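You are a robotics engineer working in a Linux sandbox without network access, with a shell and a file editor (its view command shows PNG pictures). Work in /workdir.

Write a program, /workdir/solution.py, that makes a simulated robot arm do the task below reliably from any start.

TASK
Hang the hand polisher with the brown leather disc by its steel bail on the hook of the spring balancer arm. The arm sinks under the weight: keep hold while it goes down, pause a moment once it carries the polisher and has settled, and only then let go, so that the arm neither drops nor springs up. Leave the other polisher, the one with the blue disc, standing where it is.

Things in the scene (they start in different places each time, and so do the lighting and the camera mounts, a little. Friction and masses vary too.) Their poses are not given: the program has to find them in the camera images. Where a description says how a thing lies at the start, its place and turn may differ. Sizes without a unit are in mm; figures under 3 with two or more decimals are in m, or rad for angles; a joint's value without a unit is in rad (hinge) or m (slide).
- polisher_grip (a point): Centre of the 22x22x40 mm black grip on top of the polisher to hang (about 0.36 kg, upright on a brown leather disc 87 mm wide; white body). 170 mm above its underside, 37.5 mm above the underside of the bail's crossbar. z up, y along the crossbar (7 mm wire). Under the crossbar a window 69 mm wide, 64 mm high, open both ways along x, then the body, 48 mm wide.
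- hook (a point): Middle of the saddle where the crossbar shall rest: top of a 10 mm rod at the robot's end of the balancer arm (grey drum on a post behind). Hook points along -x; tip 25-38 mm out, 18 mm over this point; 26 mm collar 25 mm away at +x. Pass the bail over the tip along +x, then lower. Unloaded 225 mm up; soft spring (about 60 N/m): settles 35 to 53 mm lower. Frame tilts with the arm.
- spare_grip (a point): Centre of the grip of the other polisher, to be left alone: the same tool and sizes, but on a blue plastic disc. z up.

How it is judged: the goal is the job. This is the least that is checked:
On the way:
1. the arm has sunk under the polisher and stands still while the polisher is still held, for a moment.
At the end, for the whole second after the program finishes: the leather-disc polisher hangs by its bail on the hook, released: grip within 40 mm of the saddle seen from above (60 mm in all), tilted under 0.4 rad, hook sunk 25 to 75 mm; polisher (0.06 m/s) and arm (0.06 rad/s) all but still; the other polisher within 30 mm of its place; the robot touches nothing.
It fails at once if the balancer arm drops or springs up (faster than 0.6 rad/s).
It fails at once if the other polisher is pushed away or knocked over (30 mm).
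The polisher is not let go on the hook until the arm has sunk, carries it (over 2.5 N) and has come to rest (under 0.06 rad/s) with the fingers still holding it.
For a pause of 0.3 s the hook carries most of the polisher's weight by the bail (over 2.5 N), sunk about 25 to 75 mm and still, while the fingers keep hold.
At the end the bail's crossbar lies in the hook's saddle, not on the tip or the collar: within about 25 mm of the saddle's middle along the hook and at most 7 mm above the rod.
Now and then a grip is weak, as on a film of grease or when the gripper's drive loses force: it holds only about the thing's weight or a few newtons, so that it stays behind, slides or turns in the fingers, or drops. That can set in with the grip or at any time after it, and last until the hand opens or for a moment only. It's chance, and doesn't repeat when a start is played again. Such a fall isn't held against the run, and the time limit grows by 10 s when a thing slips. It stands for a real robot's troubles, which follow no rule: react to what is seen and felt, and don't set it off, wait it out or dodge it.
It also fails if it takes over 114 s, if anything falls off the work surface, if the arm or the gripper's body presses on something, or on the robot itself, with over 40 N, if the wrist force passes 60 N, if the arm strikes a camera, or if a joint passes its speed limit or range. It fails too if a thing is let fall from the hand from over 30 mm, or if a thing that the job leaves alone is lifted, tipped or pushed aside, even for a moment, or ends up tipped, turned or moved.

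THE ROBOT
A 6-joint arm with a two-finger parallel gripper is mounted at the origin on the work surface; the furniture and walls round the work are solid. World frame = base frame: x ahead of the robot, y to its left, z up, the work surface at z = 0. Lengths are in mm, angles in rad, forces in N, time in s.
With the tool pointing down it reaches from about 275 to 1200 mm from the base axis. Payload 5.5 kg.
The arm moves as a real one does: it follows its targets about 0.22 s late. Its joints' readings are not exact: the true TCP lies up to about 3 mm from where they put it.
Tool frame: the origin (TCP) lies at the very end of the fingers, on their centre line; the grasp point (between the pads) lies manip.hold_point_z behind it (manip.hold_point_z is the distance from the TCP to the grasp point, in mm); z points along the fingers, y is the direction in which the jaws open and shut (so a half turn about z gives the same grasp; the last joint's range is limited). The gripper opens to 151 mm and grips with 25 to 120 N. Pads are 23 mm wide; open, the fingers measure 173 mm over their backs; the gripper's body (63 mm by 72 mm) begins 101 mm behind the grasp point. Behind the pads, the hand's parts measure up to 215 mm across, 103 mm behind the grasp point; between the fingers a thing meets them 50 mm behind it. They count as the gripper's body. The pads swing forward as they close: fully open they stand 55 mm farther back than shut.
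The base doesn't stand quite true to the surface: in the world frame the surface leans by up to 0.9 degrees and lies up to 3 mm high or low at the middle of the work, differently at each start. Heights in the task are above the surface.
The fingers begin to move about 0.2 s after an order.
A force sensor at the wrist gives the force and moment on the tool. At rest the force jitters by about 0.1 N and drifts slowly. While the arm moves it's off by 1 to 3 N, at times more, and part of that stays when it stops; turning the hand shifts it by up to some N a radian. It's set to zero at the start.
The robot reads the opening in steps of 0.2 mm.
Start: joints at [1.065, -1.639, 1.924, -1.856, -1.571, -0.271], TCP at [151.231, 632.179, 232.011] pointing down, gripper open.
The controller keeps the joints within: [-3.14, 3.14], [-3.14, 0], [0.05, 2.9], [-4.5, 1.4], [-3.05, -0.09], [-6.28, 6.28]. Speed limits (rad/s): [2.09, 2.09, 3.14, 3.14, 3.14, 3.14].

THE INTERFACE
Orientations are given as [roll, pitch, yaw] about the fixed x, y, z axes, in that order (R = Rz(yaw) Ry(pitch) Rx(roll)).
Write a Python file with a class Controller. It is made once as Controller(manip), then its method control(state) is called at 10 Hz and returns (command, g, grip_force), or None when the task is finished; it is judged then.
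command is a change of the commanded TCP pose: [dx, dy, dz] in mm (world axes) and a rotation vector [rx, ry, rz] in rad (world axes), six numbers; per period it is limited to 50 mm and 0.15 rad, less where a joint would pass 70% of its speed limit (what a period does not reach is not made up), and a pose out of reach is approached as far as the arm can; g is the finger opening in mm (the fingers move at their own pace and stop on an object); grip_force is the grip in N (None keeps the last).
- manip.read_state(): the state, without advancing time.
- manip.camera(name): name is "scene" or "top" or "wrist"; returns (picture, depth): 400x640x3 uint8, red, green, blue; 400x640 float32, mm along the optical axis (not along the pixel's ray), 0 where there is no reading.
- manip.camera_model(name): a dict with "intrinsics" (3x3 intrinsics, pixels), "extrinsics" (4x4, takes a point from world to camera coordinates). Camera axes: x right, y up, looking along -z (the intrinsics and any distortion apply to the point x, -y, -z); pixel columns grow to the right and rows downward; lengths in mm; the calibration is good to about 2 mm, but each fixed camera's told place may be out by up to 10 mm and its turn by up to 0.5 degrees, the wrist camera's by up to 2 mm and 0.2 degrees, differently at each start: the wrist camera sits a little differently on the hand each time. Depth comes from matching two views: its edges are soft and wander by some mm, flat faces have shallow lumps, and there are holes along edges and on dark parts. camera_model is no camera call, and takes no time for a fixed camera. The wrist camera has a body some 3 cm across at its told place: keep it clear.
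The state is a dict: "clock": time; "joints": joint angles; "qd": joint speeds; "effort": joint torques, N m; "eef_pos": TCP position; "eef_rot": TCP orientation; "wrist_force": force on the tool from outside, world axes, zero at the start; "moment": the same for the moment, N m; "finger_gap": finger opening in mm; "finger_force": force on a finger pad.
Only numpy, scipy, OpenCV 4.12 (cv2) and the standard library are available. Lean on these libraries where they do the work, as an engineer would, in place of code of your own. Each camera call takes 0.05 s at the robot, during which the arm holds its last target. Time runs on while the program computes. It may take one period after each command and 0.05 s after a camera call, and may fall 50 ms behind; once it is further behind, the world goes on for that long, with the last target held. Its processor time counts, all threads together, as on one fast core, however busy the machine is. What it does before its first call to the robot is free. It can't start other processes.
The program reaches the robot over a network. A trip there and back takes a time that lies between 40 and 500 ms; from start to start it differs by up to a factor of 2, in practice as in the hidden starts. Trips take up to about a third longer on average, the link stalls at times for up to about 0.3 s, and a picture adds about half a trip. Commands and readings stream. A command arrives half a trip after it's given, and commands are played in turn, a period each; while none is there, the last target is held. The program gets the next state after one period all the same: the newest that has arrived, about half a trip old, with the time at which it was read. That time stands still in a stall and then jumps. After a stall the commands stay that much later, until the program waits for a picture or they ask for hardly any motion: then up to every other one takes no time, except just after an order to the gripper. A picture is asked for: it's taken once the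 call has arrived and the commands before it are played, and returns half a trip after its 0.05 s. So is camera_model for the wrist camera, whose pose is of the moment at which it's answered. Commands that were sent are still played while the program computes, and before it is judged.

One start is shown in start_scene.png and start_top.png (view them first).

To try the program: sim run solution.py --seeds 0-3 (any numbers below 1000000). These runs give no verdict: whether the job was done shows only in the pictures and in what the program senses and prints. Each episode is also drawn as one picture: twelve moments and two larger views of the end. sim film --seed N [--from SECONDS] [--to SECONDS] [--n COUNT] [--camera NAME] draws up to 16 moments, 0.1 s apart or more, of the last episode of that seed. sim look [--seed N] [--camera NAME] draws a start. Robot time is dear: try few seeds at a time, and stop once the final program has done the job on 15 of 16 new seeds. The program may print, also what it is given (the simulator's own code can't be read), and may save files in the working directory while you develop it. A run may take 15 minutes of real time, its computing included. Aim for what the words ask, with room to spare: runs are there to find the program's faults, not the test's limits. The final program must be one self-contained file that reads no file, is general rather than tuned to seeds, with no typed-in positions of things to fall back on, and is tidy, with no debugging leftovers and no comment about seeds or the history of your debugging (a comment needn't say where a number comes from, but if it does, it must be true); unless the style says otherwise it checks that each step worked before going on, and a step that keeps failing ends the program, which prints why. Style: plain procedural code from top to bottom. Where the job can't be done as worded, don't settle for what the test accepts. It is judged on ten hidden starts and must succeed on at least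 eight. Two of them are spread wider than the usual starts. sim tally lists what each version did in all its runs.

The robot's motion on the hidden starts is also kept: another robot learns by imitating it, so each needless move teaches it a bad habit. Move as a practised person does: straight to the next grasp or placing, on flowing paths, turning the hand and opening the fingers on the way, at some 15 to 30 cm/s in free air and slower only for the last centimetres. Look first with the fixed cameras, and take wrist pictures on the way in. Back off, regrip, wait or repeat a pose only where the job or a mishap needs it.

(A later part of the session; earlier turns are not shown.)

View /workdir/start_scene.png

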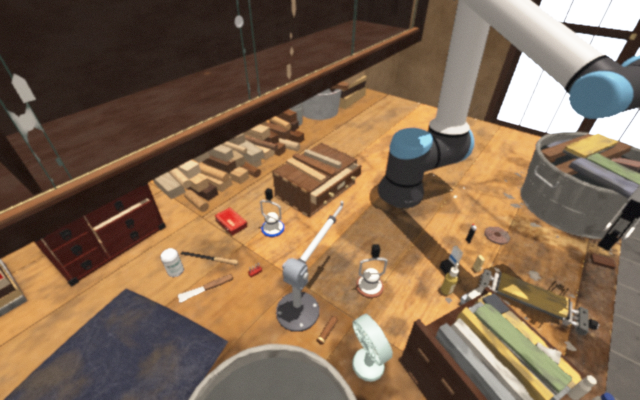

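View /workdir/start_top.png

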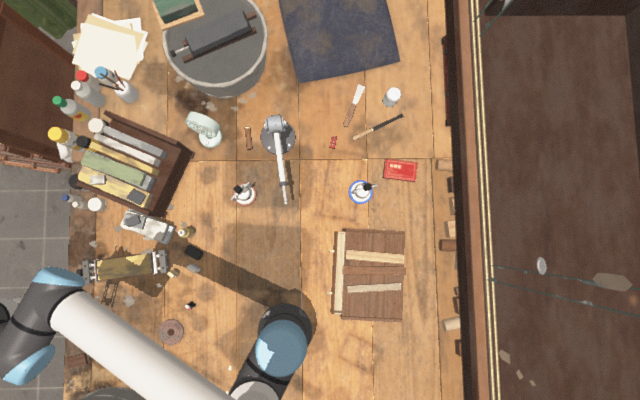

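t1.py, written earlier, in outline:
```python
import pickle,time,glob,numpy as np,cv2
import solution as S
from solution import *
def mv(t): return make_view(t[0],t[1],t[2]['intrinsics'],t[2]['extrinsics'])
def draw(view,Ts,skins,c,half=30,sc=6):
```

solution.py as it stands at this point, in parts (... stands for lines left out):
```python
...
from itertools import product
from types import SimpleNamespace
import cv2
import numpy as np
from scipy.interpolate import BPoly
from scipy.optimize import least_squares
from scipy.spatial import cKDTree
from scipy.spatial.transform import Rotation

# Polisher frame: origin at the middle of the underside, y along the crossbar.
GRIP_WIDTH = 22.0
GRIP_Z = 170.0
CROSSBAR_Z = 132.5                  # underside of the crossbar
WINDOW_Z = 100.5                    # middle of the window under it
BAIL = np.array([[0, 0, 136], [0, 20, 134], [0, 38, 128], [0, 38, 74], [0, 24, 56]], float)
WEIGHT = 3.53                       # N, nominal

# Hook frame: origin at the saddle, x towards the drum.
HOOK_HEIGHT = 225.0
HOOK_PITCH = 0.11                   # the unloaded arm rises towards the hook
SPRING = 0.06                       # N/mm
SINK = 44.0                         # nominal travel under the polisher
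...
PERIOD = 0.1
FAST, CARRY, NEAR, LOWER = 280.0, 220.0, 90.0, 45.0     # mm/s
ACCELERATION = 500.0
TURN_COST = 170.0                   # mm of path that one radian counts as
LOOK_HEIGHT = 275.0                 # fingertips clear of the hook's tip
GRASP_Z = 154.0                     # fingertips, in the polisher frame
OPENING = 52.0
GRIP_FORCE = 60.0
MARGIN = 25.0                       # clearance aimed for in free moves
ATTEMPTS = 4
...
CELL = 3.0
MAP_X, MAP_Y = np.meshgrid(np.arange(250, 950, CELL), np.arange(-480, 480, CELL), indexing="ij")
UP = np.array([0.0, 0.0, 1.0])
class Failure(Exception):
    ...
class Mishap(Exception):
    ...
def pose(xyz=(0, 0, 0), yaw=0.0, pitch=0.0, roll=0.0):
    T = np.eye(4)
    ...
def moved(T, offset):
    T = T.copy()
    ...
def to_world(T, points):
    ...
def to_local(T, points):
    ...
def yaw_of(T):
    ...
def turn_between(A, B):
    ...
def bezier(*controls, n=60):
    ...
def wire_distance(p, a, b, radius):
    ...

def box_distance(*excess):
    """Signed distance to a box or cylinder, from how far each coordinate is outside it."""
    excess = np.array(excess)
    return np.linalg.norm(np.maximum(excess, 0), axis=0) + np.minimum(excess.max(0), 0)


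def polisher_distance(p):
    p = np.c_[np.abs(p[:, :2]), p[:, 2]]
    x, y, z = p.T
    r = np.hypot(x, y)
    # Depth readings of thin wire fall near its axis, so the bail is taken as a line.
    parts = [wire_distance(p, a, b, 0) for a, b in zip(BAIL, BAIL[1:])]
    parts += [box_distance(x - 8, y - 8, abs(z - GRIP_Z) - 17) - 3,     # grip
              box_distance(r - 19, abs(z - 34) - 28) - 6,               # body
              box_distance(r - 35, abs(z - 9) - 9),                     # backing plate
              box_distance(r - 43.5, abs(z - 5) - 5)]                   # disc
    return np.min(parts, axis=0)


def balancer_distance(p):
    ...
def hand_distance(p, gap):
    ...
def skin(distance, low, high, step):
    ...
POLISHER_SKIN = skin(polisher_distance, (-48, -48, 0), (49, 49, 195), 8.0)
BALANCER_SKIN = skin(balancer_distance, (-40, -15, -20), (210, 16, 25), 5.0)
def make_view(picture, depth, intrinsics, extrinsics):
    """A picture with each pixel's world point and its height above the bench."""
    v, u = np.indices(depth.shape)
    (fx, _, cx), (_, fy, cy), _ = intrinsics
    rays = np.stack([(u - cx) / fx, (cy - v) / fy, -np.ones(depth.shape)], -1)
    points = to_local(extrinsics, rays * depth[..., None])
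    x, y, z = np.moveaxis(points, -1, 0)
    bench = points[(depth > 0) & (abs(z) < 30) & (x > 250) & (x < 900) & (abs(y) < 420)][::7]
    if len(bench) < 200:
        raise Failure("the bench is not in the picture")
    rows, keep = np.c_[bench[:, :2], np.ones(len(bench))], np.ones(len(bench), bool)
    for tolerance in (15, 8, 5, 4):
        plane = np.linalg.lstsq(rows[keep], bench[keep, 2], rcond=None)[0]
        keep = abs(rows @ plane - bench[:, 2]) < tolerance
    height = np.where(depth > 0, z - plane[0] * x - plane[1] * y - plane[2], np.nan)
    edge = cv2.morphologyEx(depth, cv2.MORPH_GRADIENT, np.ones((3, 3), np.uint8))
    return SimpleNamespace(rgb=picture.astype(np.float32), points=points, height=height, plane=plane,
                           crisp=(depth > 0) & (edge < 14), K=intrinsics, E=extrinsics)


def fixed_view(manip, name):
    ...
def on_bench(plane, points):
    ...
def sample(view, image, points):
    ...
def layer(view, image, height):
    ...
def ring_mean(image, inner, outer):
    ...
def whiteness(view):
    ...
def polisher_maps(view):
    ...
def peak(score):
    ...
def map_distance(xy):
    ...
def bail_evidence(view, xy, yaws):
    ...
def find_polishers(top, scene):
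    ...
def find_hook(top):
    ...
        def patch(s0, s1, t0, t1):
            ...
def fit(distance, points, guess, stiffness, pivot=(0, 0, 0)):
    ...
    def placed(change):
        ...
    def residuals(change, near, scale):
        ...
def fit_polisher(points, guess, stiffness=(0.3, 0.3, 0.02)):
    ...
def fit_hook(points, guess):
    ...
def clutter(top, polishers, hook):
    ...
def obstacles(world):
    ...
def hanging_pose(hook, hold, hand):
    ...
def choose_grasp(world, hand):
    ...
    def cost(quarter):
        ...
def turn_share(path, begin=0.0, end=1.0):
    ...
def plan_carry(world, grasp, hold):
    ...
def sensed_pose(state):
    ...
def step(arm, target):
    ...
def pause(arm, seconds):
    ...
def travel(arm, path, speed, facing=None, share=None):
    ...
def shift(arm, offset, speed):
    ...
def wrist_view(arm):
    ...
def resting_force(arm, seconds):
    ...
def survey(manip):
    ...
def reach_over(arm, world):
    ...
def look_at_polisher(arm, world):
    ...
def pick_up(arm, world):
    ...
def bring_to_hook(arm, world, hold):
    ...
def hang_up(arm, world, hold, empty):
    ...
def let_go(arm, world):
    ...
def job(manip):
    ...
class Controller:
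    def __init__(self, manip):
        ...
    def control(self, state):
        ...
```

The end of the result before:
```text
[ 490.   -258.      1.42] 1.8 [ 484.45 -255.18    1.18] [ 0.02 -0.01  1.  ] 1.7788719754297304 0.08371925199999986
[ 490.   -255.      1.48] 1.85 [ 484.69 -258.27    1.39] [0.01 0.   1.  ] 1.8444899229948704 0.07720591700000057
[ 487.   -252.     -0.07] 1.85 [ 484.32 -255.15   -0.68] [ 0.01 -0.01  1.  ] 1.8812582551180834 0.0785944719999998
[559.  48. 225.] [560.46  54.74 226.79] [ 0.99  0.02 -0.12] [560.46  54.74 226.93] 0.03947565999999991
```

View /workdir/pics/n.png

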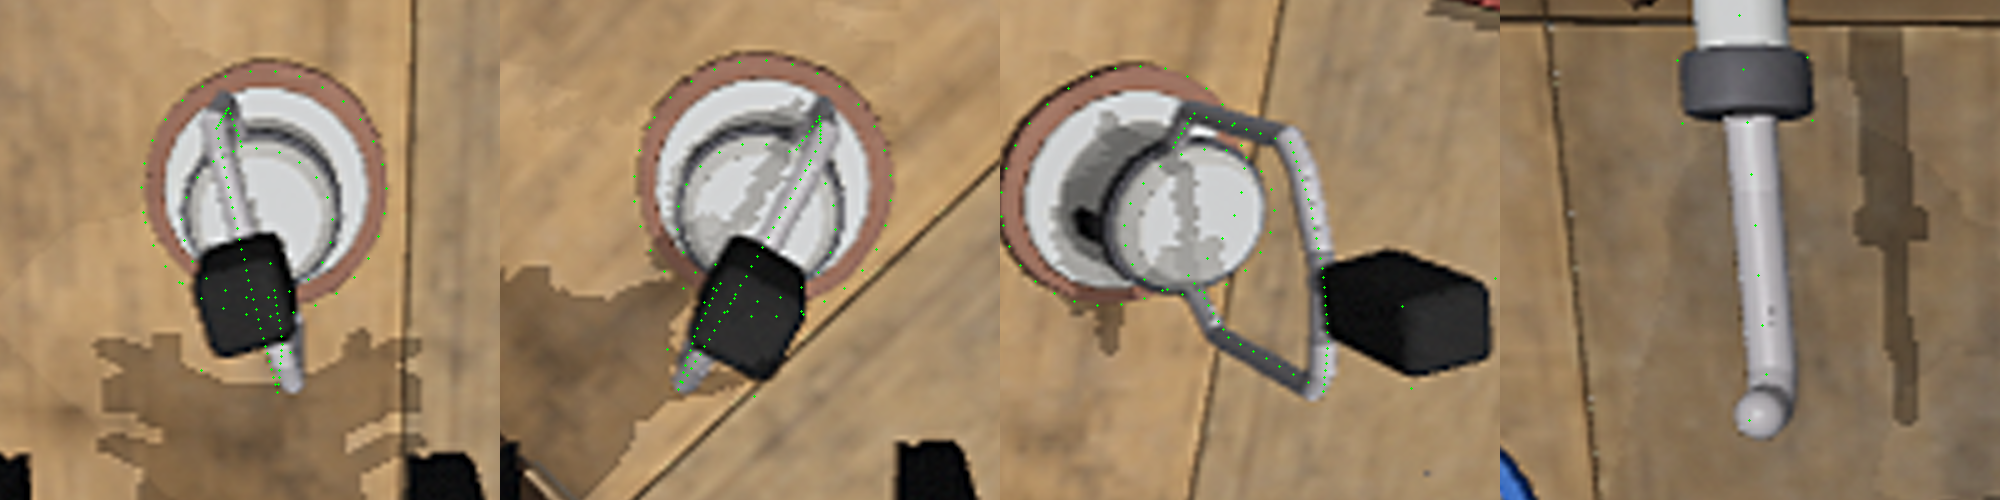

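```bash
cd /workdir; mkdir -p runs; cat > tail.py <<'E'

import pickle, time
np.set_printoptions(precision=2, suppress=True, linewidth=200)
LOG = dict(states=[], pics=[], fits=[])
_C, _fp, _fh = Controller, fit_polisher, fit_hook
def fit_polisher(points, guess, *a, **k):
    r = _fp(points, guess, *a, **k); LOG['fits'].append(('p', len(LOG['pics'])-1, guess, r))
    if r is not None:
        d = np.linalg.inv(guess) @ r
        print(' fitP grip', to_world(r, GRIP_Z*UP), 'd', to_world(d, GRIP_Z*UP)-GRIP_Z*UP, Rotation.from_matrix(d[:3,:3]).as_rotvec())
    else: print(' fitP none')
    return r
def fit_hook(points, guess):
    r = _fh(points, guess); LOG['fits'].append(('h', len(LOG['pics'])-1, guess, r))
    if r is not None: print(' fitH', r[:3,3], r[:3,0], 'd', to_local(guess, r[:3,3]))
    else: print(' fitH none')
    return r
class Spy:
    def __init__(s, m): s.m = m; s.camera_model = m.camera_model; s.read_state = m.read_state; s.hold_point_z=m.hold_point_z
    def camera(s, n):
        r = s.m.camera(n); LOG['pics'].append((n, r, s.m.read_state(), None if n == 'wrist' else s.m.camera_model(n))); return r
class Controller(_C):
    def __init__(s, m): super().__init__(Spy(m))
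    def control(s, st):
        c = super().control(st); LOG['states'].append((st, c))
        if c is None:
            name = 'runs/%d.pkl' % (time.time()*1000 % 1e9); pickle.dump(LOG, open(name, 'wb')); print(name)
        return c
E
cat solution.py tail.py > dev.py; sim run dev.py --seeds 0-2
```

```text
seed 0: ran (8.19 s, 0.61 s of it while the program computed)
  peaks (forces smoothed over 0.04 s; joint_speed as a share of its limit): {'wrist_N': 1.09, 'joint_speed': 0.23}
  printed:
     fitP none
    Stopped: the wrist camera does not show the polisher where the fixed cameras do
    runs/213740871.pkl
seed 1: ran (7.54 s, 0.62 s of it while the program computed)
  peaks (forces smoothed over 0.04 s; joint_speed as a share of its limit): {'wrist_N': 1.12, 'joint_speed': 0.29}
  printed:
     fitP none
    Stopped: the wrist camera does not show the polisher where the fixed cameras do
    runs/213740614.pkl
seed 2: ran (20.42 s, 0.74 s of it while the program computed)
  peaks (forces smoothed over 0.04 s; joint_speed as a share of its limit): {'wrist_N': 8.64, 'joint_speed': 0.22}
  printed:
     fitP grip [475.61 235.81 168.32] d [ 2.94 -0.62 -0.09] [-0.   -0.02  0.06]
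     fitP grip [492.96  74.51 280.64] d [  0.7   -1.87 -12.34] [-0.    0.    0.02]
     fitH [566.79  45.57 222.5 ] [ 0.97 -0.22 -0.1 ] d [ 5.5  -7.8   2.25]
    empty -0.06 loaded -3.45 sunk 0.11: W 3.39 carried 3.56
    runs/213751269.pkl
seed 0 drawn, picture: /workdir/pics/film_11_0.png
seed 1 drawn, picture: /workdir/pics/film_11_1.png
seed 2 drawn, picture: /workdir/pics/film_11_2.png
3 run
```

```bash
cd /workdir; cat > rv.py <<'E'
import sys
from t1 import *
D0=pickle.load(open('data/p0.pkl','rb'));MOUNT=D0['wrist'][2]['extrinsics']@sensed_pose(D0['st']);KW=D0['wrist'][2]['intrinsics']
def wv(pic):
    h=sensed_pose(pic[2]);v=make_view(*pic[1],KW,MOUNT@np.linalg.inv(h));v.hand=h
    p=v.points[v.crisp&(v.height>14)&(v.height<290)];v.things=p[hand_distance(to_local(h,p),pic[2]['finger_gap'])>3];return v
if __name__=='__main__':
  out=[]
  for f in sys.argv[1:]:
    L=pickle.load(open(f,'rb'))
    for i,pic in enumerate(L['pics']):
        if pic[0]!='wrist':continue
        v=wv(pic);F=[x for x in L['fits'] if x[1]==i]
        Ts=[x[3] if x[3] is not None else x[2] for x in F];Ks=[W if x[0]=='p' else HK for x in F]
        c=v.hand[:3,3]+[0,0,-70]
        a=draw(v,Ts,Ks,c,75,3)
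        rgb=v.rgb;z=cv2.applyColorMap(np.clip(np.nan_to_num(v.height)/300*255,0,255).astype('u1'),cv2.COLORMAP_TURBO)[...,::-1].copy();z[~v.crisp]//=3;v.rgb=z
        out.append(np.vstack([a,draw(v,[],[],c,75,3)]))
  while len(out)%4 and len(out)>4:out.append(out[0]*0)
  cv2.imwrite('pics/m.png',np.vstack([np.hstack(out[i:i+4]) for i in range(0,len(out),4)]))
E
python3 rv.py runs/*.pkl
cat > lg.py <<'E'
import sys,pickle,numpy as np
np.set_printoptions(precision=2,suppress=True,linewidth=200)
L=pickle.load(open(sys.argv[1],'rb'));t0=float(sys.argv[2]);t1=float(sys.argv[3]) if len(sys.argv)>3 else 999
for s,c in L['states']:
    if t0<s['clock']<t1: print('%.2f'%s['clock'],s['eef_pos'].round(1),'%.2f'%s['eef_rot'][2],s['wrist_force'],'%.1f %.1f'%(s['finger_gap'],s['finger_force']),None if c is None else (c[0][:3].round(1),c[1]))
E
python3 lg.py runs/213751269.pkl 5
```

View /workdir/pics/m.png

View /workdir/pics/film_11_2.png

```text
5.02 [394.8 342.2 311.8] 0.00 [-0.95 -0.26 -0.62] 52.0 0.0 (array([ 0.3, -0.3, -2.4]), 52.0)
5.07 [402.3 333.3 310.7] -0.04 [-0.34  0.05 -0.6 ] 52.0 0.0 (array([0., 0., 0.]), 52.0)
5.19 [421.4 310.5 307.2] -0.13 [ 0.21 -0.22 -1.01] 52.0 0.0 (array([0., 0., 0.]), 52.0)
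5.29 [436.7 292.2 303.4] -0.20 [-0.27  0.23 -0.73] 52.0 0.0 (array([0., 0., 0.]), 52.0)
5.40 [451.9 273.9 298.5] -0.27 [-0.23  0.73  0.06] 52.0 0.0 (array([0., 0., 0.]), 52.0)
5.53 [467.  255.4 291.6] -0.32 [-0.62 -0.56  0.24] 52.0 0.0 (array([-1.1,  0.3, -2.1]), 52.0)
6.56 [484. 234. 275.] -0.39 [-0.12 -0.11 -0.01] 52.0 0.0 (array([-2.6,  0.6, -6.6]), 52.0)
6.67 [484. 234. 275.] -0.39 [-0.15 -0.07 -0.03] 52.0 0.0 (array([ -2.4,   0.6, -11.7]), 52.0)
6.74 [484. 234. 275.] -0.39 [-0.2  -0.11  0.06] 52.0 0.0 (array([ -1.5,   0.3, -16.6]), 52.0)
6.83 [484. 234. 275.] -0.39 [-0.22 -0.06  0.04] 52.0 0.0 (array([ -0.7,   0.2, -20.4]), 52.0)
6.88 [484. 234. 275.] -0.39 [-0.14 -0.11 -0.03] 52.0 0.0 (array([ -0.2,   0. , -17. ]), 52.0)
6.97 [484. 234. 275.] -0.39 [-0.15 -0.15 -0.01] 52.0 0.0 (array([ -0.1,   0. , -12.2]), 52.0)
7.17 [483.4 234.2 273.5] -0.39 [ 0.18 -0.04  0.58] 52.0 0.0 (array([-0.,  0., -9.]), 52.0)
7.26 [482.2 234.5 270.4] -0.39 [-0.16 -0.41  1.03] 52.0 0.0 (array([-0. ,  0. , -8.8]), 52.0)
7.35 [480.5 234.9 263.8] -0.39 [-0.88  0.11  0.75] 52.0 0.0 (array([-0. ,  0. , -8.8]), 52.0)
7.45 [478.8 235.3 253.2] -0.39 [-0.25 -0.5   0.11] 52.0 0.0 (array([-0. ,  0. , -6.3]), 52.0)
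7.57 [477.5 235.7 238.1] -0.39 [ 0.11 -0.07  1.02] 52.0 0.0 (array([-0. ,  0. , -3.2]), 52.0)
7.67 [476.7 235.9 220.9] -0.38 [ 0.22 -0.53  0.26] 52.0 0.0 (array([0., 0., 0.]), 52.0)
7.78 [476.1 235.9 205.9] -0.38 [-0.72  0.38 -0.9 ] 52.0 0.0 (array([0., 0., 0.]), 0.0)
7.88 [475.8 236.  193.4] -0.38 [-0.63 -0.58 -0.08] 52.0 0.0 (array([0., 0., 0.]), 0.0)
7.94 [475.7 236.  186.2] -0.38 [-0.74 -0.21 -0.19] 52.0 0.0 (array([0., 0., 0.]), 0.0)
8.04 [475.7 236.  176.4] -0.38 [-0.37  0.44  0.16] 52.0 0.0 (array([0., 0., 0.]), 0.0)
8.14 [475.5 236.  167.6] -0.38 [-0.24 -0.14  0.08] 52.0 0.0 (array([0., 0., 0.]), 0.0)
8.22 [475.4 236.  162.1] -0.38 [-0.48 -0.32 -0.4 ] 52.0 0.0 (array([0., 0., 0.]), 0.0)
8.32 [475.3 236.  157. ] -0.38 [-0.18 -0.03 -0.46] 52.0 0.0 (array([0., 0., 0.]), 0.0)
8.47 [475.3 236.  153.6] -0.38 [ 0.2  -0.38  0.  ] 52.0 0.0 (array([0., 0., 0.]), 0.0)
8.57 [475.4 236.  152.8] -0.38 [-0.11 -0.25 -0.38] 39.0 0.0 (array([0., 0., 0.]), 0.0)
8.68 [475.4 235.9 152.6] -0.38 [-0.59 -2.1   0.77] 23.0 0.4 (array([0., 0., 0.]), 0.0)
8.78 [475.9 235.9 153. ] -0.38 [-1.72 -2.38  7.94] 20.0 59.4 (array([ 0.1, -0.2,  2.7]), 0.0)
8.88 [475.9 235.9 153. ] -0.38 [-1.8  -2.46  8.18] 20.0 59.3 (array([ 0.8, -1.6,  6.3]), 0.0)
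8.97 [475.7 235.9 152.7] -0.38 [-0.6  -1.22  0.93] 20.9 32.5 (array([ 2.2, -4.8,  9.3]), 0.0)
9.05 [475.6 235.9 152.5] -0.38 [-0.02 -1.09  1.95] 21.3 23.0 (array([ 3.9, -9.1, 11.7]), 0.0)
9.15 [475.6 236.  152.5] -0.38 [-0.03 -1.08  1.9 ] 21.3 22.7 (array([  5.2, -13.5,  13.5]), 0.0)
9.27 [475.6 235.9 152.5] -0.38 [-0.09 -1.02  2.02] 21.3 22.7 (array([  5.2, -15.6,  13.3]), 0.0)
9.37 [475.6 236.  152.5] -0.38 [-0.12 -0.93  1.86] 21.3 22.7 (array([  4.4, -16.3,  12.6]), 0.0)
9.47 [475.3 235.9 152.7] -0.38 [ 0.07  0.   -2.23] 21.3 22.2 (array([  3.2, -16.8,  12.2]), 0.0)
9.50 [475.3 235.8 153.1] -0.38 [ 0.02 -0.08 -2.51] 21.3 22.1 (array([  1.6, -17.2,  12. ]), 0.0)
9.60 [475.5 235.3 155.8] -0.38 [ 0.09  0.28 -2.52] 21.3 21.9 (array([ -0.9, -17.5,  11.6]), 0.0)
9.71 [476.6 233.  161.9] -0.38 [ 0.79  1.93 -1.87] 21.3 18.3 (array([ -4. , -17. ,  10.4]), 0.0)
9.88 [481.  222.5 177.1] -0.38 [-0.8   1.05 -4.35] 19.0 62.8 (array([ -5.1, -14. ,   6.5]), 0.0)
9.96 [484.7 213.7 186.9] -0.37 [-0.33 -0.32 -3.58] 19.0 62.8 (array([ -1.3, -11.2,   2.5]), 0.0)
10.07 [490.2 198.3 201.5] -0.36 [-0.16 -0.21 -3.12] 19.0 62.8 (array([ 1.8, -6.6,  0.4]), 0.0)
10.18 [494.7 183.2 214.1] -0.35 [-0.03  0.03 -3.39] 19.0 62.8 (array([ 1. , -2.3,  0. ]), 0.0)
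10.28 [498.2 167.1 226.5] -0.33 [ 0.08 -1.3  -3.28] 19.0 62.8 (array([0., 0., 0.]), 0.0)
10.35 [500.1 156.  234.7] -0.32 [ 0.32 -0.34 -3.45] 19.0 62.9 (array([0., 0., 0.]), 0.0)
10.45 [500.9 141.7 244.6] -0.30 [ 0.03  0.32 -3.7 ] 19.0 62.8 (array([0., 0., 0.]), 0.0)
10.56 [499.7 124.8 255.6] -0.29 [ 0.43 -0.16 -3.71] 19.0 62.8 (array([0., 0., 0.]), 0.0)
10.64 [497.3 112.  263.2] -0.28 [ 0.32 -0.28 -3.89] 19.0 62.8 (array([0., 0., 0.]), 0.0)
11.60 [493.2  72.4 277. ] -0.25 [-0.29 -0.07 -3.45] 19.0 62.8 (array([0., 0., 0.]), 0.0)
11.77 [493.2  72.4 277. ] -0.25 [-0.28 -0.02 -3.47] 19.0 62.8 (array([ 2.1, -1.2,  0.8]), 0.0)
11.85 [493.2  72.4 277. ] -0.25 [-0.23 -0.06 -3.41] 19.0 62.8 (array([ 5.6, -3. ,  2. ]), 0.0)
11.94 [493.2  72.4 277. ] -0.25 [-0.21 -0.13 -3.49] 19.0 62.8 (array([ 7.5, -3.7,  2.3]), 0.0)
12.04 [493.2  72.4 277. ] -0.25 [-0.26 -0.17 -3.52] 19.0 62.8 (array([ 7.7, -3.5,  2. ]), 0.0)
12.18 [493.2  72.4 277. ] -0.25 [-0.18 -0.01 -3.46] 19.0 62.8 (array([ 7.8, -3.3,  1.7]), 0.0)
12.28 [493.2  72.4 277. ] -0.25 [-0.27 -0.12 -3.47] 19.0 62.8 (array([ 8. , -3.1,  1.4]), 0.0)
12.36 [493.2  72.4 277. ] -0.25 [-0.39  0.12 -3.54] 19.0 62.8 (array([ 8.1, -2.9,  0.9]), 0.0)
12.46 [493.9  72.  277.3] -0.25 [-0.47 -0.04 -3.62] 19.0 62.8 (array([ 8.2, -2.7,  0.3]), 0.0)
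12.58 [497.   70.3 278.4] -0.25 [-0.67 -0.16 -3.95] 19.0 62.8 (array([ 8.2, -2.5, -0.9]), 0.0)
12.68 [501.1  68.2 279.8] -0.25 [-0.77  0.   -3.36] 19.0 62.8 (array([ 7.1, -2. , -4.2]), 0.0)
12.78 [507.7  65.  281.9] -0.25 [ 0.05  0.54 -3.46] 19.0 62.8 (array([ 2.8, -0.7, -8.1]), 0.0)
12.88 [514.8  61.8 283.7] -0.25 [-0.34  0.58 -3.33] 19.0 62.8 (array([ 0.4, -0.1, -8.3]), 0.0)
12.98 [522.3  58.6 285.4] -0.25 [-0.04 -0.74 -3.56] 19.0 62.8 (array([ 0. , -0. , -5.1]), 0.0)
13.08 [530.2  55.5 286.7] -0.25 [-0.25  0.06 -3.53] 19.0 62.8 (array([ 0. , -0. , -4.3]), 0.0)
13.18 [538.2  52.6 287.7] -0.24 [ 0.01 -0.49 -3.89] 19.0 62.8 (array([ 0. ,  0. , -4.3]), 0.0)
13.28 [546.3  49.8 287.8] -0.24 [ 0.06  0.6  -3.24] 19.0 62.8 (array([ 0. ,  0. , -4.3]), 0.0)
13.38 [553.5  47.5 286.6] -0.24 [ 0.56 -0.34 -3.33] 19.0 62.8 (array([ 0. ,  0. , -4.3]), 0.0)
13.47 [559.8  45.6 282.7] -0.24 [ 0.66 -0.28 -2.99] 19.0 62.8 (array([ 0. ,  0. , -4.3]), 0.0)
13.51 [561.3  45.2 280.8] -0.24 [ 0.49 -0.06 -2.96] 19.0 62.8 (array([ 0. ,  0. , -4.3]), 0.0)
13.61 [564.2  44.4 274.6] -0.24 [-0.1  -0.76 -3.73] 19.0 62.8 (array([ 0. ,  0. , -4.3]), 0.0)
13.78 [566.1  43.8 266.1] -0.24 [ 0.14 -0.06 -3.37] 19.0 62.8 (array([ 0. ,  0. , -4.3]), 0.0)
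13.83 [566.4  43.7 263.3] -0.24 [-0.11 -0.43 -3.46] 19.0 62.8 (array([ 0. ,  0. , -4.3]), 0.0)
13.97 [566.7  43.7 257. ] -0.24 [-0.19  0.06 -3.33] 19.0 62.8 (array([ 0. ,  0. , -4.3]), 0.0)
14.08 [566.8  43.7 252.3] -0.24 [ 0.01  0.13 -2.24] 19.0 63.0 (array([ 0. ,  0. , -4.3]), 0.0)
14.18 [566.9  43.7 248. ] -0.24 [-0.31  0.27 -1.66] 19.0 63.0 (array([ 0. ,  0. , -2.3]), 0.0)
14.28 [566.9  43.7 243.6] -0.24 [-0.48  0.48 -1.77] 19.0 63.1 (array([0., 0., 0.]), 0.0)
14.38 [566.9  43.7 239.7] -0.24 [-0.13  0.12 -1.58] 19.0 63.1 (array([0., 0., 0.]), 0.0)
14.47 [566.9  43.7 235.4] -0.24 [-0.66  0.34 -1.1 ] 19.0 63.1 (array([0., 0., 0.]), 0.0)
14.50 [566.9  43.7 234.3] -0.24 [-0.59  0.35 -1.14] 19.0 63.1 (array([0., 0., 0.]), 0.0)
14.60 [566.9  43.7 230. ] -0.24 [-0.85  0.91 -0.54] 19.0 63.2 (array([0., 0., 0.]), 0.0)
14.78 [566.9  43.7 222.4] -0.24 [-0.84  1.28 -0.15] 19.0 63.2 (array([0., 0., 0.]), 0.0)
14.85 [567.   43.7 219.3] -0.24 [-0.12  1.19 -0.68] 19.0 63.2 (array([0., 0., 0.]), 0.0)
14.98 [567.   43.7 215.1] -0.24 [ 0.15  0.86 -0.25] 19.0 63.3 (array([0., 0., 0.]), 0.0)
15.07 [567.   43.7 213.8] -0.24 [0.31 0.9  0.04] 19.0 63.3 (array([0., 0., 0.]), 0.0)
15.10 [567.   43.7 213.4] -0.24 [ 0.09  1.19 -0.04] 19.0 63.3 (array([0., 0., 0.]), 0.0)
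15.20 [567.1  43.7 212.8] -0.24 [ 0.46  1.05 -0.05] 19.0 63.3 (array([0., 0., 0.]), 0.0)
15.38 [567.1  43.7 212.5] -0.24 [0.39 1.03 0.03] 19.0 63.3 (array([0., 0., 0.]), 0.0)
15.48 [567.1  43.7 212.4] -0.24 [0.43 0.89 0.25] 19.0 63.3 (array([0., 0., 0.]), 0.0)
15.57 [567.1  43.7 212.4] -0.24 [0.38 0.99 0.1 ] 19.0 63.3 (array([0., 0., 0.]), 0.0)
15.64 [567.1  43.7 212.4] -0.24 [0.38 0.94 0.22] 19.0 63.3 (array([0., 0., 0.]), 0.0)
15.68 [567.1  43.7 212.4] -0.24 [0.5  0.96 0.13] 19.0 63.3 (array([0., 0., 0.]), 52.0)
15.88 [567.1  43.7 212.4] -0.24 [0.49 0.96 0.09] 19.0 63.3 (array([0., 0., 0.]), 52.0)
15.98 [567.1  43.7 212.4] -0.24 [0.46 0.99 0.11] 19.0 63.3 (array([0., 0., 0.]), 52.0)
16.08 [567.1  43.7 212.4] -0.24 [0.38 0.99 0.2 ] 19.0 63.3 (array([0., 0., 0.]), 52.0)
16.18 [567.1  43.7 212.4] -0.24 [0.44 0.89 0.19] 19.0 63.3 (array([0., 0., 0.]), 52.0)
16.27 [567.1  43.7 212.4] -0.24 [0.33 0.84 0.16] 19.0 63.3 (array([0., 0., 0.]), 52.0)
16.38 [567.1  43.7 212.4] -0.24 [ 0.47  0.92 -0.03] 19.0 63.3 (array([0., 0., 0.]), 52.0)
16.48 [567.1  43.7 212.4] -0.24 [0.48 0.98 0.04] 19.0 63.3 (array([0., 0., 0.]), 52.0)
16.50 [567.1  43.7 212.4] -0.24 [-0.06  0.71  0.5 ] 21.7 10.5 (array([0., 0., 0.]), 52.0)
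16.57 [567.   43.6 212.3] -0.24 [-0.23 -0.07  0.29] 33.2 0.0 (array([0., 0., 0.]), 52.0)
16.73 [567.   43.6 212.4] -0.24 [-0.18 -0.06  0.19] 52.0 0.0 (array([0. , 0. , 2.3]), 52.0)
16.79 [567.   43.6 212.3] -0.24 [-0.19 -0.07  0.11] 52.0 0.0 (array([0. , 0. , 6.7]), 52.0)
16.97 [567.   43.6 212.4] -0.24 [-0.22 -0.11  0.12] 52.0 0.0 (array([ 0. ,  0. , 11.2]), 52.0)
17.07 [567.   43.6 212.3] -0.24 [-0.27  0.09  0.07] 52.0 0.0 (array([ 0. ,  0. , 14.8]), 52.0)
17.18 [567.   43.6 212.4] -0.24 [-0.27 -0.1   0.13] 52.0 0.0 (array([ 0. ,  0. , 15.1]), 52.0)
17.25 [567.   43.6 212.3] -0.24 [-0.22 -0.03  0.12] 52.0 0.0 (array([ 0. ,  0. , 14.8]), 52.0)
17.35 [567.   43.6 212.3] -0.24 [-0.17  0.07  0.09] 52.0 0.0 (array([ 0. ,  0. , 11.2]), 52.0)
17.43 [567.   43.6 212.6] -0.24 [-0.3  -0.02 -0.29] 52.0 0.0 (array([0. , 0. , 6.7]), 52.0)
17.58 [566.9  43.6 216.4] -0.24 [ 0.19 -0.22 -0.38] 52.0 0.0 (array([0. , 0. , 2.3]), 52.0)
17.68 [566.9  43.6 222.3] -0.24 [-0.48 -0.36 -1.11] 52.0 0.0 (array([0., 0., 0.]), 52.0)
17.78 [567.   43.6 231.9] -0.24 [-0.72 -0.04 -1.07] 52.0 0.0 (array([0., 0., 0.]), 52.0)
17.85 [567.1  43.6 240. ] -0.24 [-0.52  0.27  0.  ] 52.0 0.0 (array([0., 0., 0.]), 52.0)
17.98 [567.3  43.5 257. ] -0.24 [-1.05 -0.07  0.24] 52.0 0.0 (array([0., 0., 0.]), 52.0)
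18.07 [567.4  43.5 270.5] -0.24 [-0.27  0.16  0.87] 52.0 0.0 None
```

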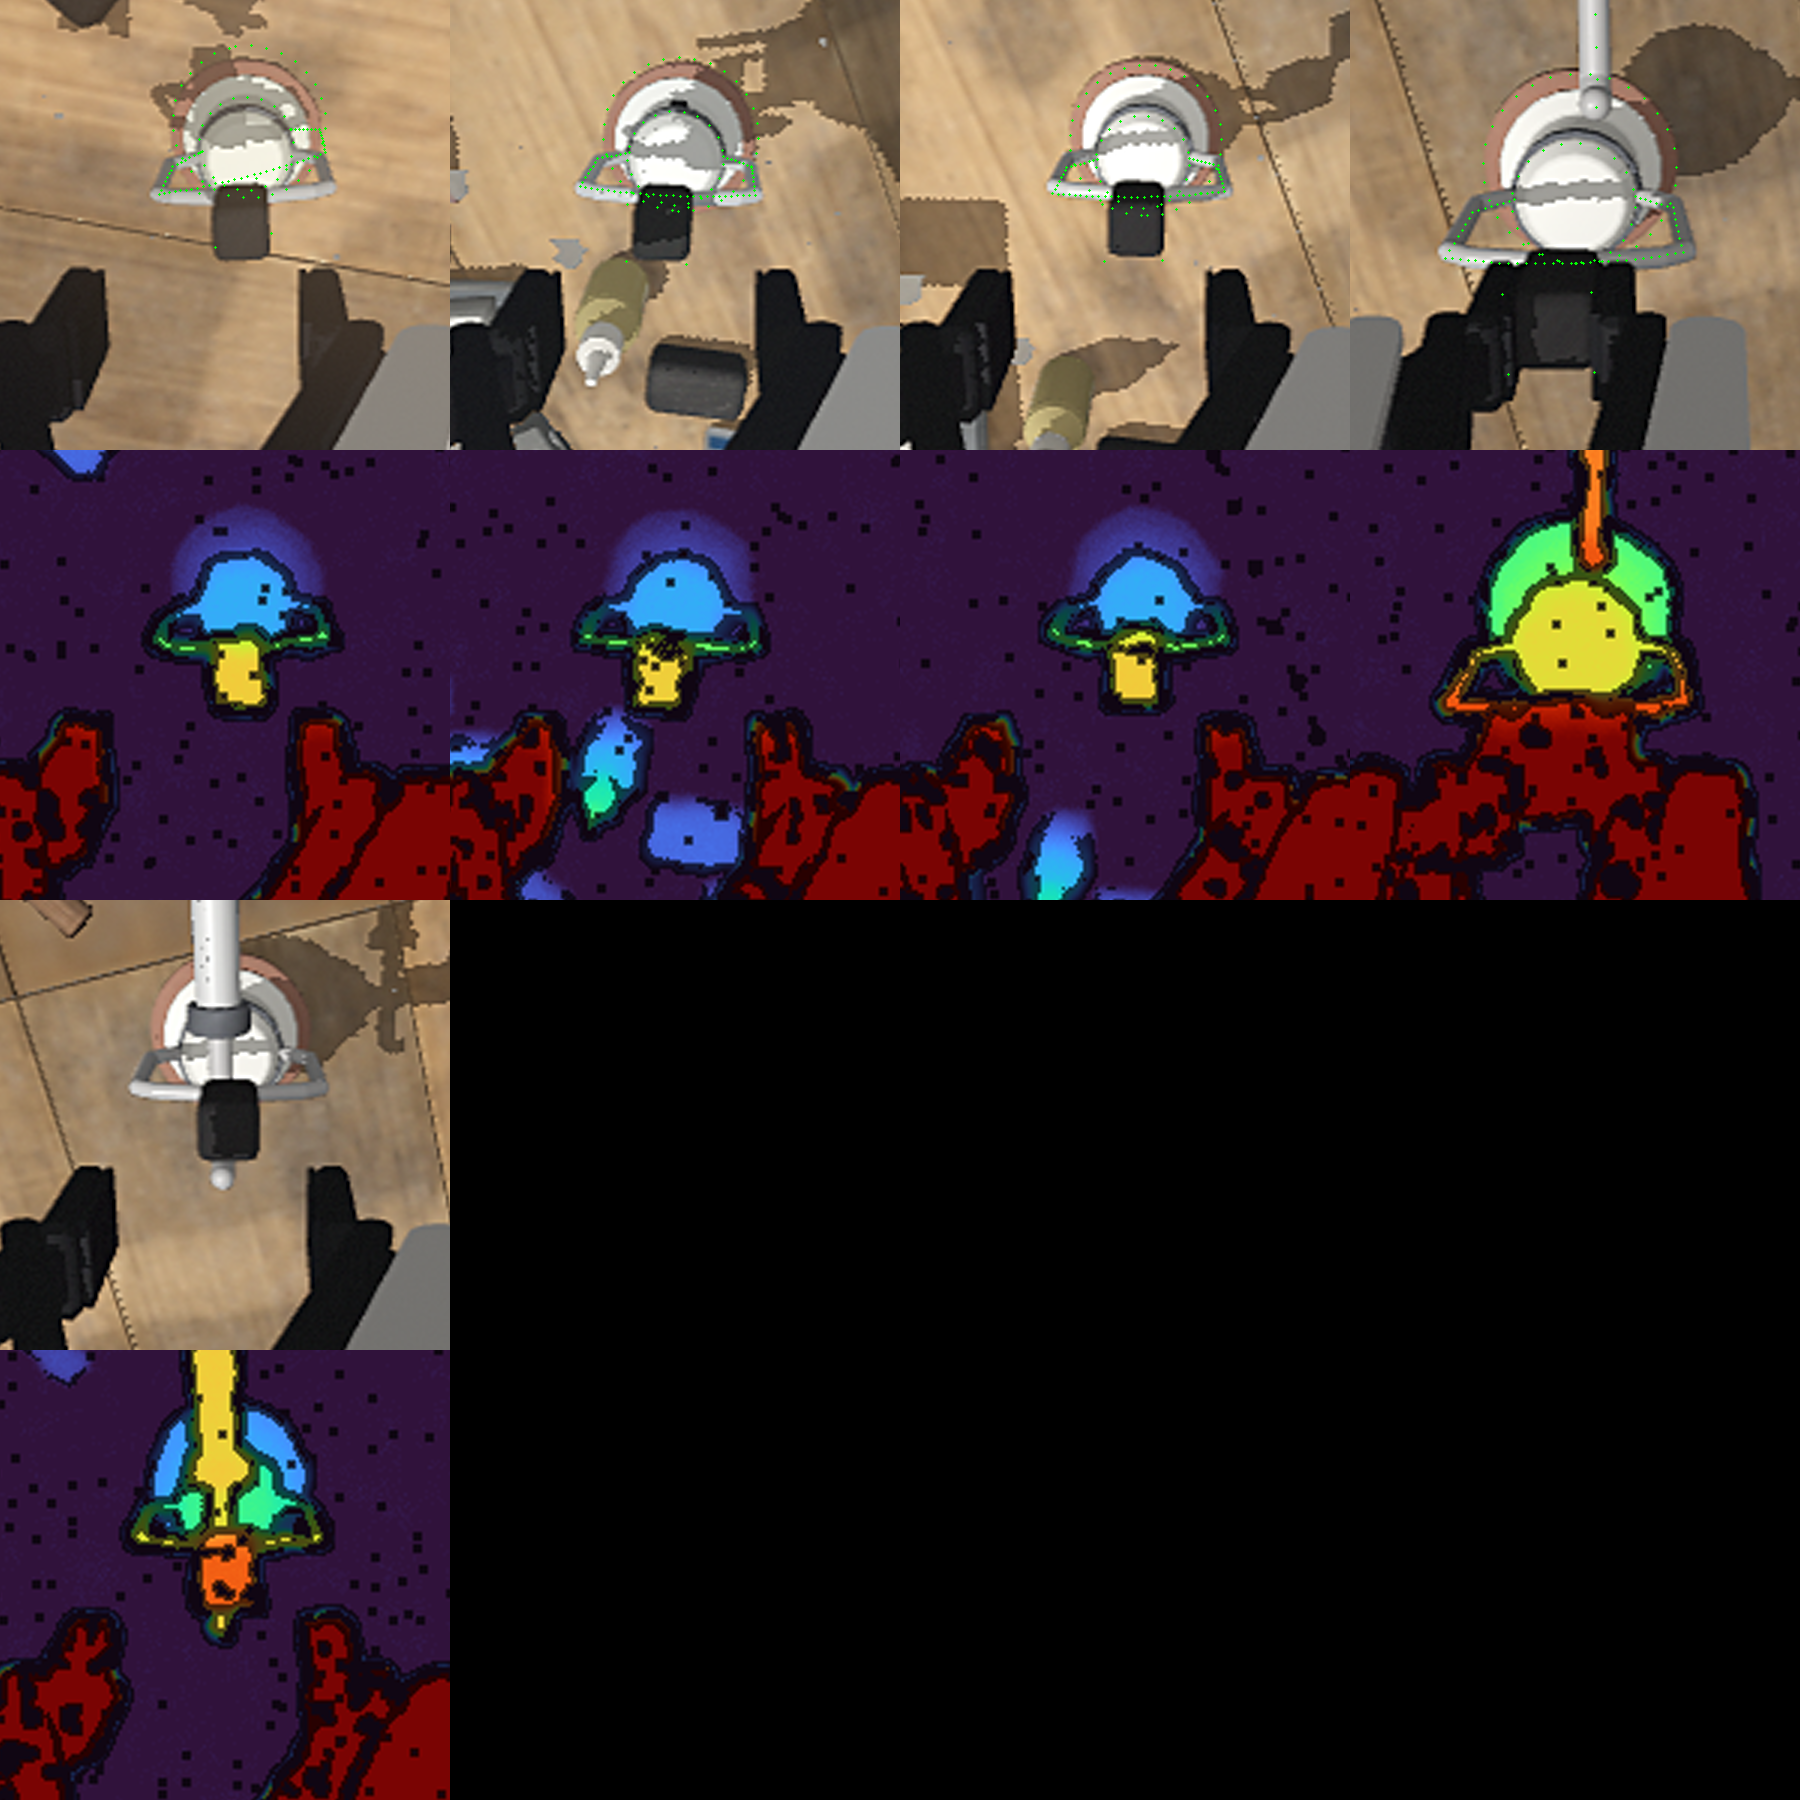

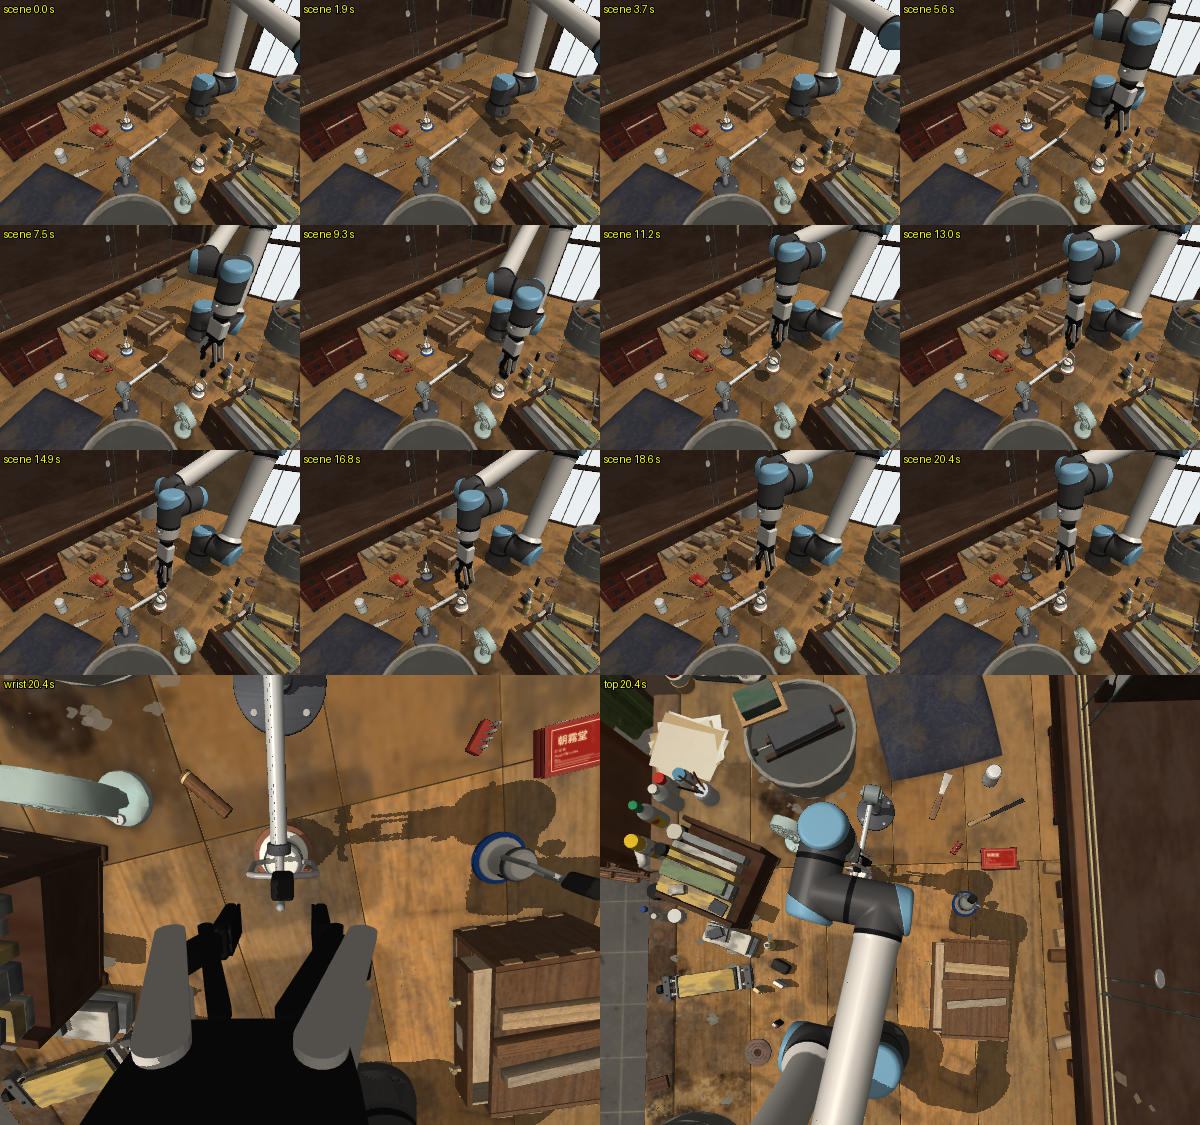

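```bash
cd /workdir; cat > t2.py <<'E'
from rv import *
S.BAIL[:]=[[0,0,136],[0,20,135],[0,38,131],[0,36,78],[0,24,58]]
D=pickle.load(open('data/q484.pkl','rb'))
V=[]
for f in sorted(glob.glob('runs/*.pkl'))[:3]:
    L=pickle.load(open(f,'rb'))
    for x in L['fits']:
        if x[0]=='p':V.append((L['pics'][x[1]],x[2]))
for x in D['w']:V.append((('wrist',x[:2],x[3]),pose((490,-256,1),1.8)))
for thr in(14,25,35,50):
  print(thr);out=[]
  for pic,g in V:
    v=wv(pic);e=cv2.morphologyEx(pic[1][1],cv2.MORPH_GRADIENT,np.ones((3,3),'u1'));p=v.points[(e<thr)&(v.height>14)&(v.height<290)];p=p[hand_distance(to_local(v.hand,p),pic[2]['finger_gap'])>3]
    r=[]
    for dy in(-.2,0,.2):
        T,on=fit(polisher_distance,p,g@pose(yaw=dy),(1,1,.02),np.array([0,0,170.]));r.append(yaw_of(T))
    print(to_world(T,170*UP),T[:2,2],np.array(r),np.histogram(on[:,2],[0,25,70,75,142,200])[0])
    out.append(draw(v,[T],[W],T[:3,3]+100*UP,45,3))
  if thr==35:cv2.imwrite('pics/m.png',np.hstack(out))
E
python3 t2.py
```

View /workdir/pics/m.png

```text
14
[370.49 239.55 168.22] [0.   0.01] [1.75 1.75 1.75] [262 554  10   9 243]
[418.69 273.65 175.6 ] [ 0.01 -0.01] [2.65 2.65 2.68] [240 546  17   7 157]
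[475.92 231.92 168.39] [ 0.02 -0.04] [2.71 2.71 2.71] [227 510   7  16 191]
[492.97  74.3  280.6 ] [-0. -0.] [2.9 2.9 2.9] [ 771 1155   13   67   77]
[ 487.62 -256.78  171.13] [ 0.02 -0.01] [1.78 1.79 1.8 ] [156 290   7  20 199]
[ 487.3  -257.29  171.32] [0.02 0.01] [1.85 1.85 1.84] [193 315   3  30 201]
[ 486.04 -257.3   169.23] [ 0.01 -0.02] [1.87 1.86 1.87] [307 749  19  16 329]
25
[370.56 239.79 168.13] [0.01 0.  ] [1.76 1.76 1.76] [289 632  13  32 264]
[419.13 271.76 175.38] [ 0.01 -0.02] [2.68 2.68 2.68] [275 624  32  33 170]
[476.14 232.06 168.2 ] [ 0.02 -0.04] [2.71 2.71 2.71] [256 581   8  38 214]
[493.17  74.36 280.74] [-0. -0.] [2.9 2.9 2.9] [ 824 1278    8   94  105]
[ 487.78 -257.11  170.88] [ 0.01 -0.01] [1.82 1.81 1.82] [189 348  15  34 219]
[ 487.5  -257.63  171.21] [ 0.02 -0.  ] [1.86 1.85 1.85] [229 383   7  48 225]
[ 486.21 -257.25  169.17] [ 0.01 -0.02] [1.87 1.87 1.87] [318 838  19  31 357]
35
[373.76 240.27 168.06] [0.02 0.  ] [1.74 1.74 1.74] [291 662  12  31 271]
[420.03 272.15 175.44] [ 0.02 -0.01] [2.69 2.68 2.69] [280 662  29  43 190]
[477.7  235.22 168.18] [ 0.02 -0.01] [2.7  2.7  2.71] [258 614  13  54 223]
[493.25  74.22 280.65] [-0. -0.] [2.88 2.88 2.88] [ 848 1339   10  116  114]
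[ 487.89 -256.76  170.96] [ 0.01 -0.01] [1.81 1.81 1.8 ] [198 388  13  38 221]
[ 487.41 -257.28  171.1 ] [0.01 0.  ] [1.85 1.84 1.85] [229 444  12  53 230]
[ 486.04 -257.37  169.15] [ 0.01 -0.02] [1.86 1.86 1.87] [319 862  19  36 370]
50
[371.68 239.89 168.06] [ 0.01 -0.  ] [1.74 1.74 1.74] [290 671  13  32 288]
[420.32 272.54 175.37] [ 0.02 -0.01] [2.71 2.71 2.71] [281 663  36  53 195]
[476.23 232.34 168.17] [ 0.02 -0.03] [2.71 2.71 2.71] [257 622  11  50 232]
[493.48  74.75 280.66] [-0. -0.] [2.89 2.9  2.9 ] [ 859 1344   10  132  117]
[ 487.86 -257.11  170.99] [ 0.01 -0.01] [1.82 1.81 1.81] [200 411  12  45 226]
[ 487.8  -259.04  171.04] [ 0.01 -0.01] [1.87 1.88 1.88] [230 451  11  54 249]
[ 486.24 -257.28  169.16] [ 0.02 -0.02] [1.86 1.86 1.86] [320 874  19  40 393]
```

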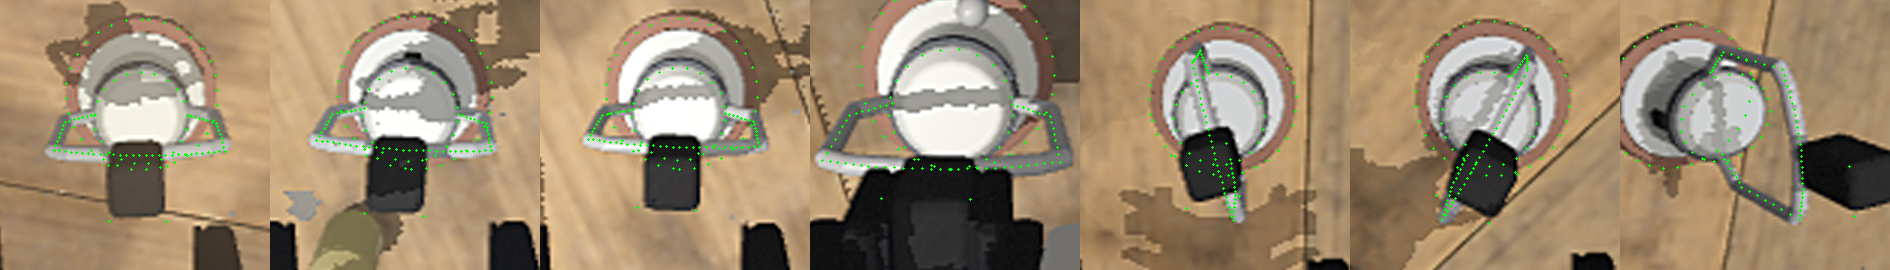

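```bash
cd /workdir; python3 - <<'E'
s=open('solution.py').read()
def rep(a,b):
    global s
    assert s.count(a)==1,a
    s=s.replace(a,b)
rep("[[0, 0, 136], [0, 20, 134], [0, 38, 128], [0, 38, 74], [0, 24, 56]]","[[0, 0, 136], [0, 20, 135], [0, 38, 131], [0, 36, 78], [0, 24, 58]]")
rep("    # Depth readings of thin wire fall near its axis, so the bail is taken as a line.\n","")
rep("def polisher_distance(p):\n",'def polisher_distance(p):\n    """Signed distance to the polisher as depth shows it: corners rounded, the bail a mere line."""\n')
rep("box_distance(x - 8, y - 8, abs(z - GRIP_Z) - 17) - 3,     # grip","box_distance(x - 3, y - 3, abs(z - GRIP_Z) - 13) - 7.5,   # grip")
rep("box_distance(r - 19, abs(z - 34) - 28) - 6,               # body","box_distance(r - 15, abs(z - 34) - 24) - 10,              # body")
rep("(edge < 14)","(edge < 30)")
open('solution.py','w').write(s)
E
sed -i 's/in(14,25,35,50)/in(20,30,40)/; s/thr==35/thr==30/' t2.py; python3 t2.py; python3 -c "
import cv2;cv2.imwrite('pics/m.png',cv2.resize(cv2.imread('pics/m.png')[:,:1080],None,fx=1.7,fy=1.7))"
```

View /workdir/pics/m.png

```text
20
[371.6  241.06 168.41] [0.01 0.01] [1.79 1.79 1.8 ] [282 604   8  27 260]
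[420.96 273.11 175.54] [ 0.02 -0.01] [2.68 2.68 2.68] [269 607  22  28 165]
[477.4  234.01 168.42] [ 0.02 -0.02] [2.69 2.69 2.69] [244 566   7  33 207]
[493.63  73.1  280.79] [-0.   -0.01] [2.89 2.89 2.89] [ 802 1263    5  107   91]
[ 489.49 -257.7   171.19] [ 0.03 -0.01] [1.84 1.83 1.84] [184 335   7  30 215]
[ 489.02 -257.53  171.37] [0.02 0.  ] [1.86 1.86 1.86] [217 366   4  44 218]
[ 487.12 -255.84  169.38] [ 0.02 -0.01] [1.87 1.86 1.87] [313 820  14  34 346]
30
[371.27 241.06 168.32] [0.01 0.01] [1.78 1.78 1.78] [289 672   9  39 273]
[420.95 272.03 175.58] [ 0.02 -0.02] [2.68 2.68 2.68] [280 664  21  42 185]
[477.48 234.1  168.39] [ 0.02 -0.02] [2.68 2.68 2.68] [260 623   8  41 224]
[493.82  73.41 280.86] [-0.   -0.01] [2.9 2.9 2.9] [ 840 1354    5  130  107]
[ 489.48 -257.5   171.09] [ 0.02 -0.01] [1.84 1.84 1.83] [197 392   9  35 221]
[ 489.13 -257.81  171.33] [ 0.02 -0.  ] [1.86 1.87 1.86] [226 453   7  52 232]
[ 487.01 -255.9   169.48] [ 0.02 -0.01] [1.85 1.85 1.85] [319 869  11  43 368]
40
[371.56 241.14 168.27] [0.01 0.01] [1.77 1.77 1.77] [287 684   9  39 281]
[421.05 272.24 175.5 ] [ 0.02 -0.01] [2.7 2.7 2.7] [280 690  26  48 193]
[477.45 234.09 168.36] [ 0.02 -0.02] [2.72 2.72 2.72] [258 639   9  57 227]
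[493.88  73.46 280.85] [-0.   -0.01] [2.9 2.9 2.9] [ 851 1379    4  140  109]
[ 489.37 -257.97  171.13] [ 0.02 -0.01] [1.83 1.84 1.83] [200 417   9  36 224]
[ 489.06 -257.86  171.31] [ 0.02 -0.  ] [1.88 1.88 1.88] [233 468   7  55 244]
[ 486.83 -255.86  169.46] [ 0.02 -0.01] [1.85 1.85 1.85] [317 893  11  46 384]
```

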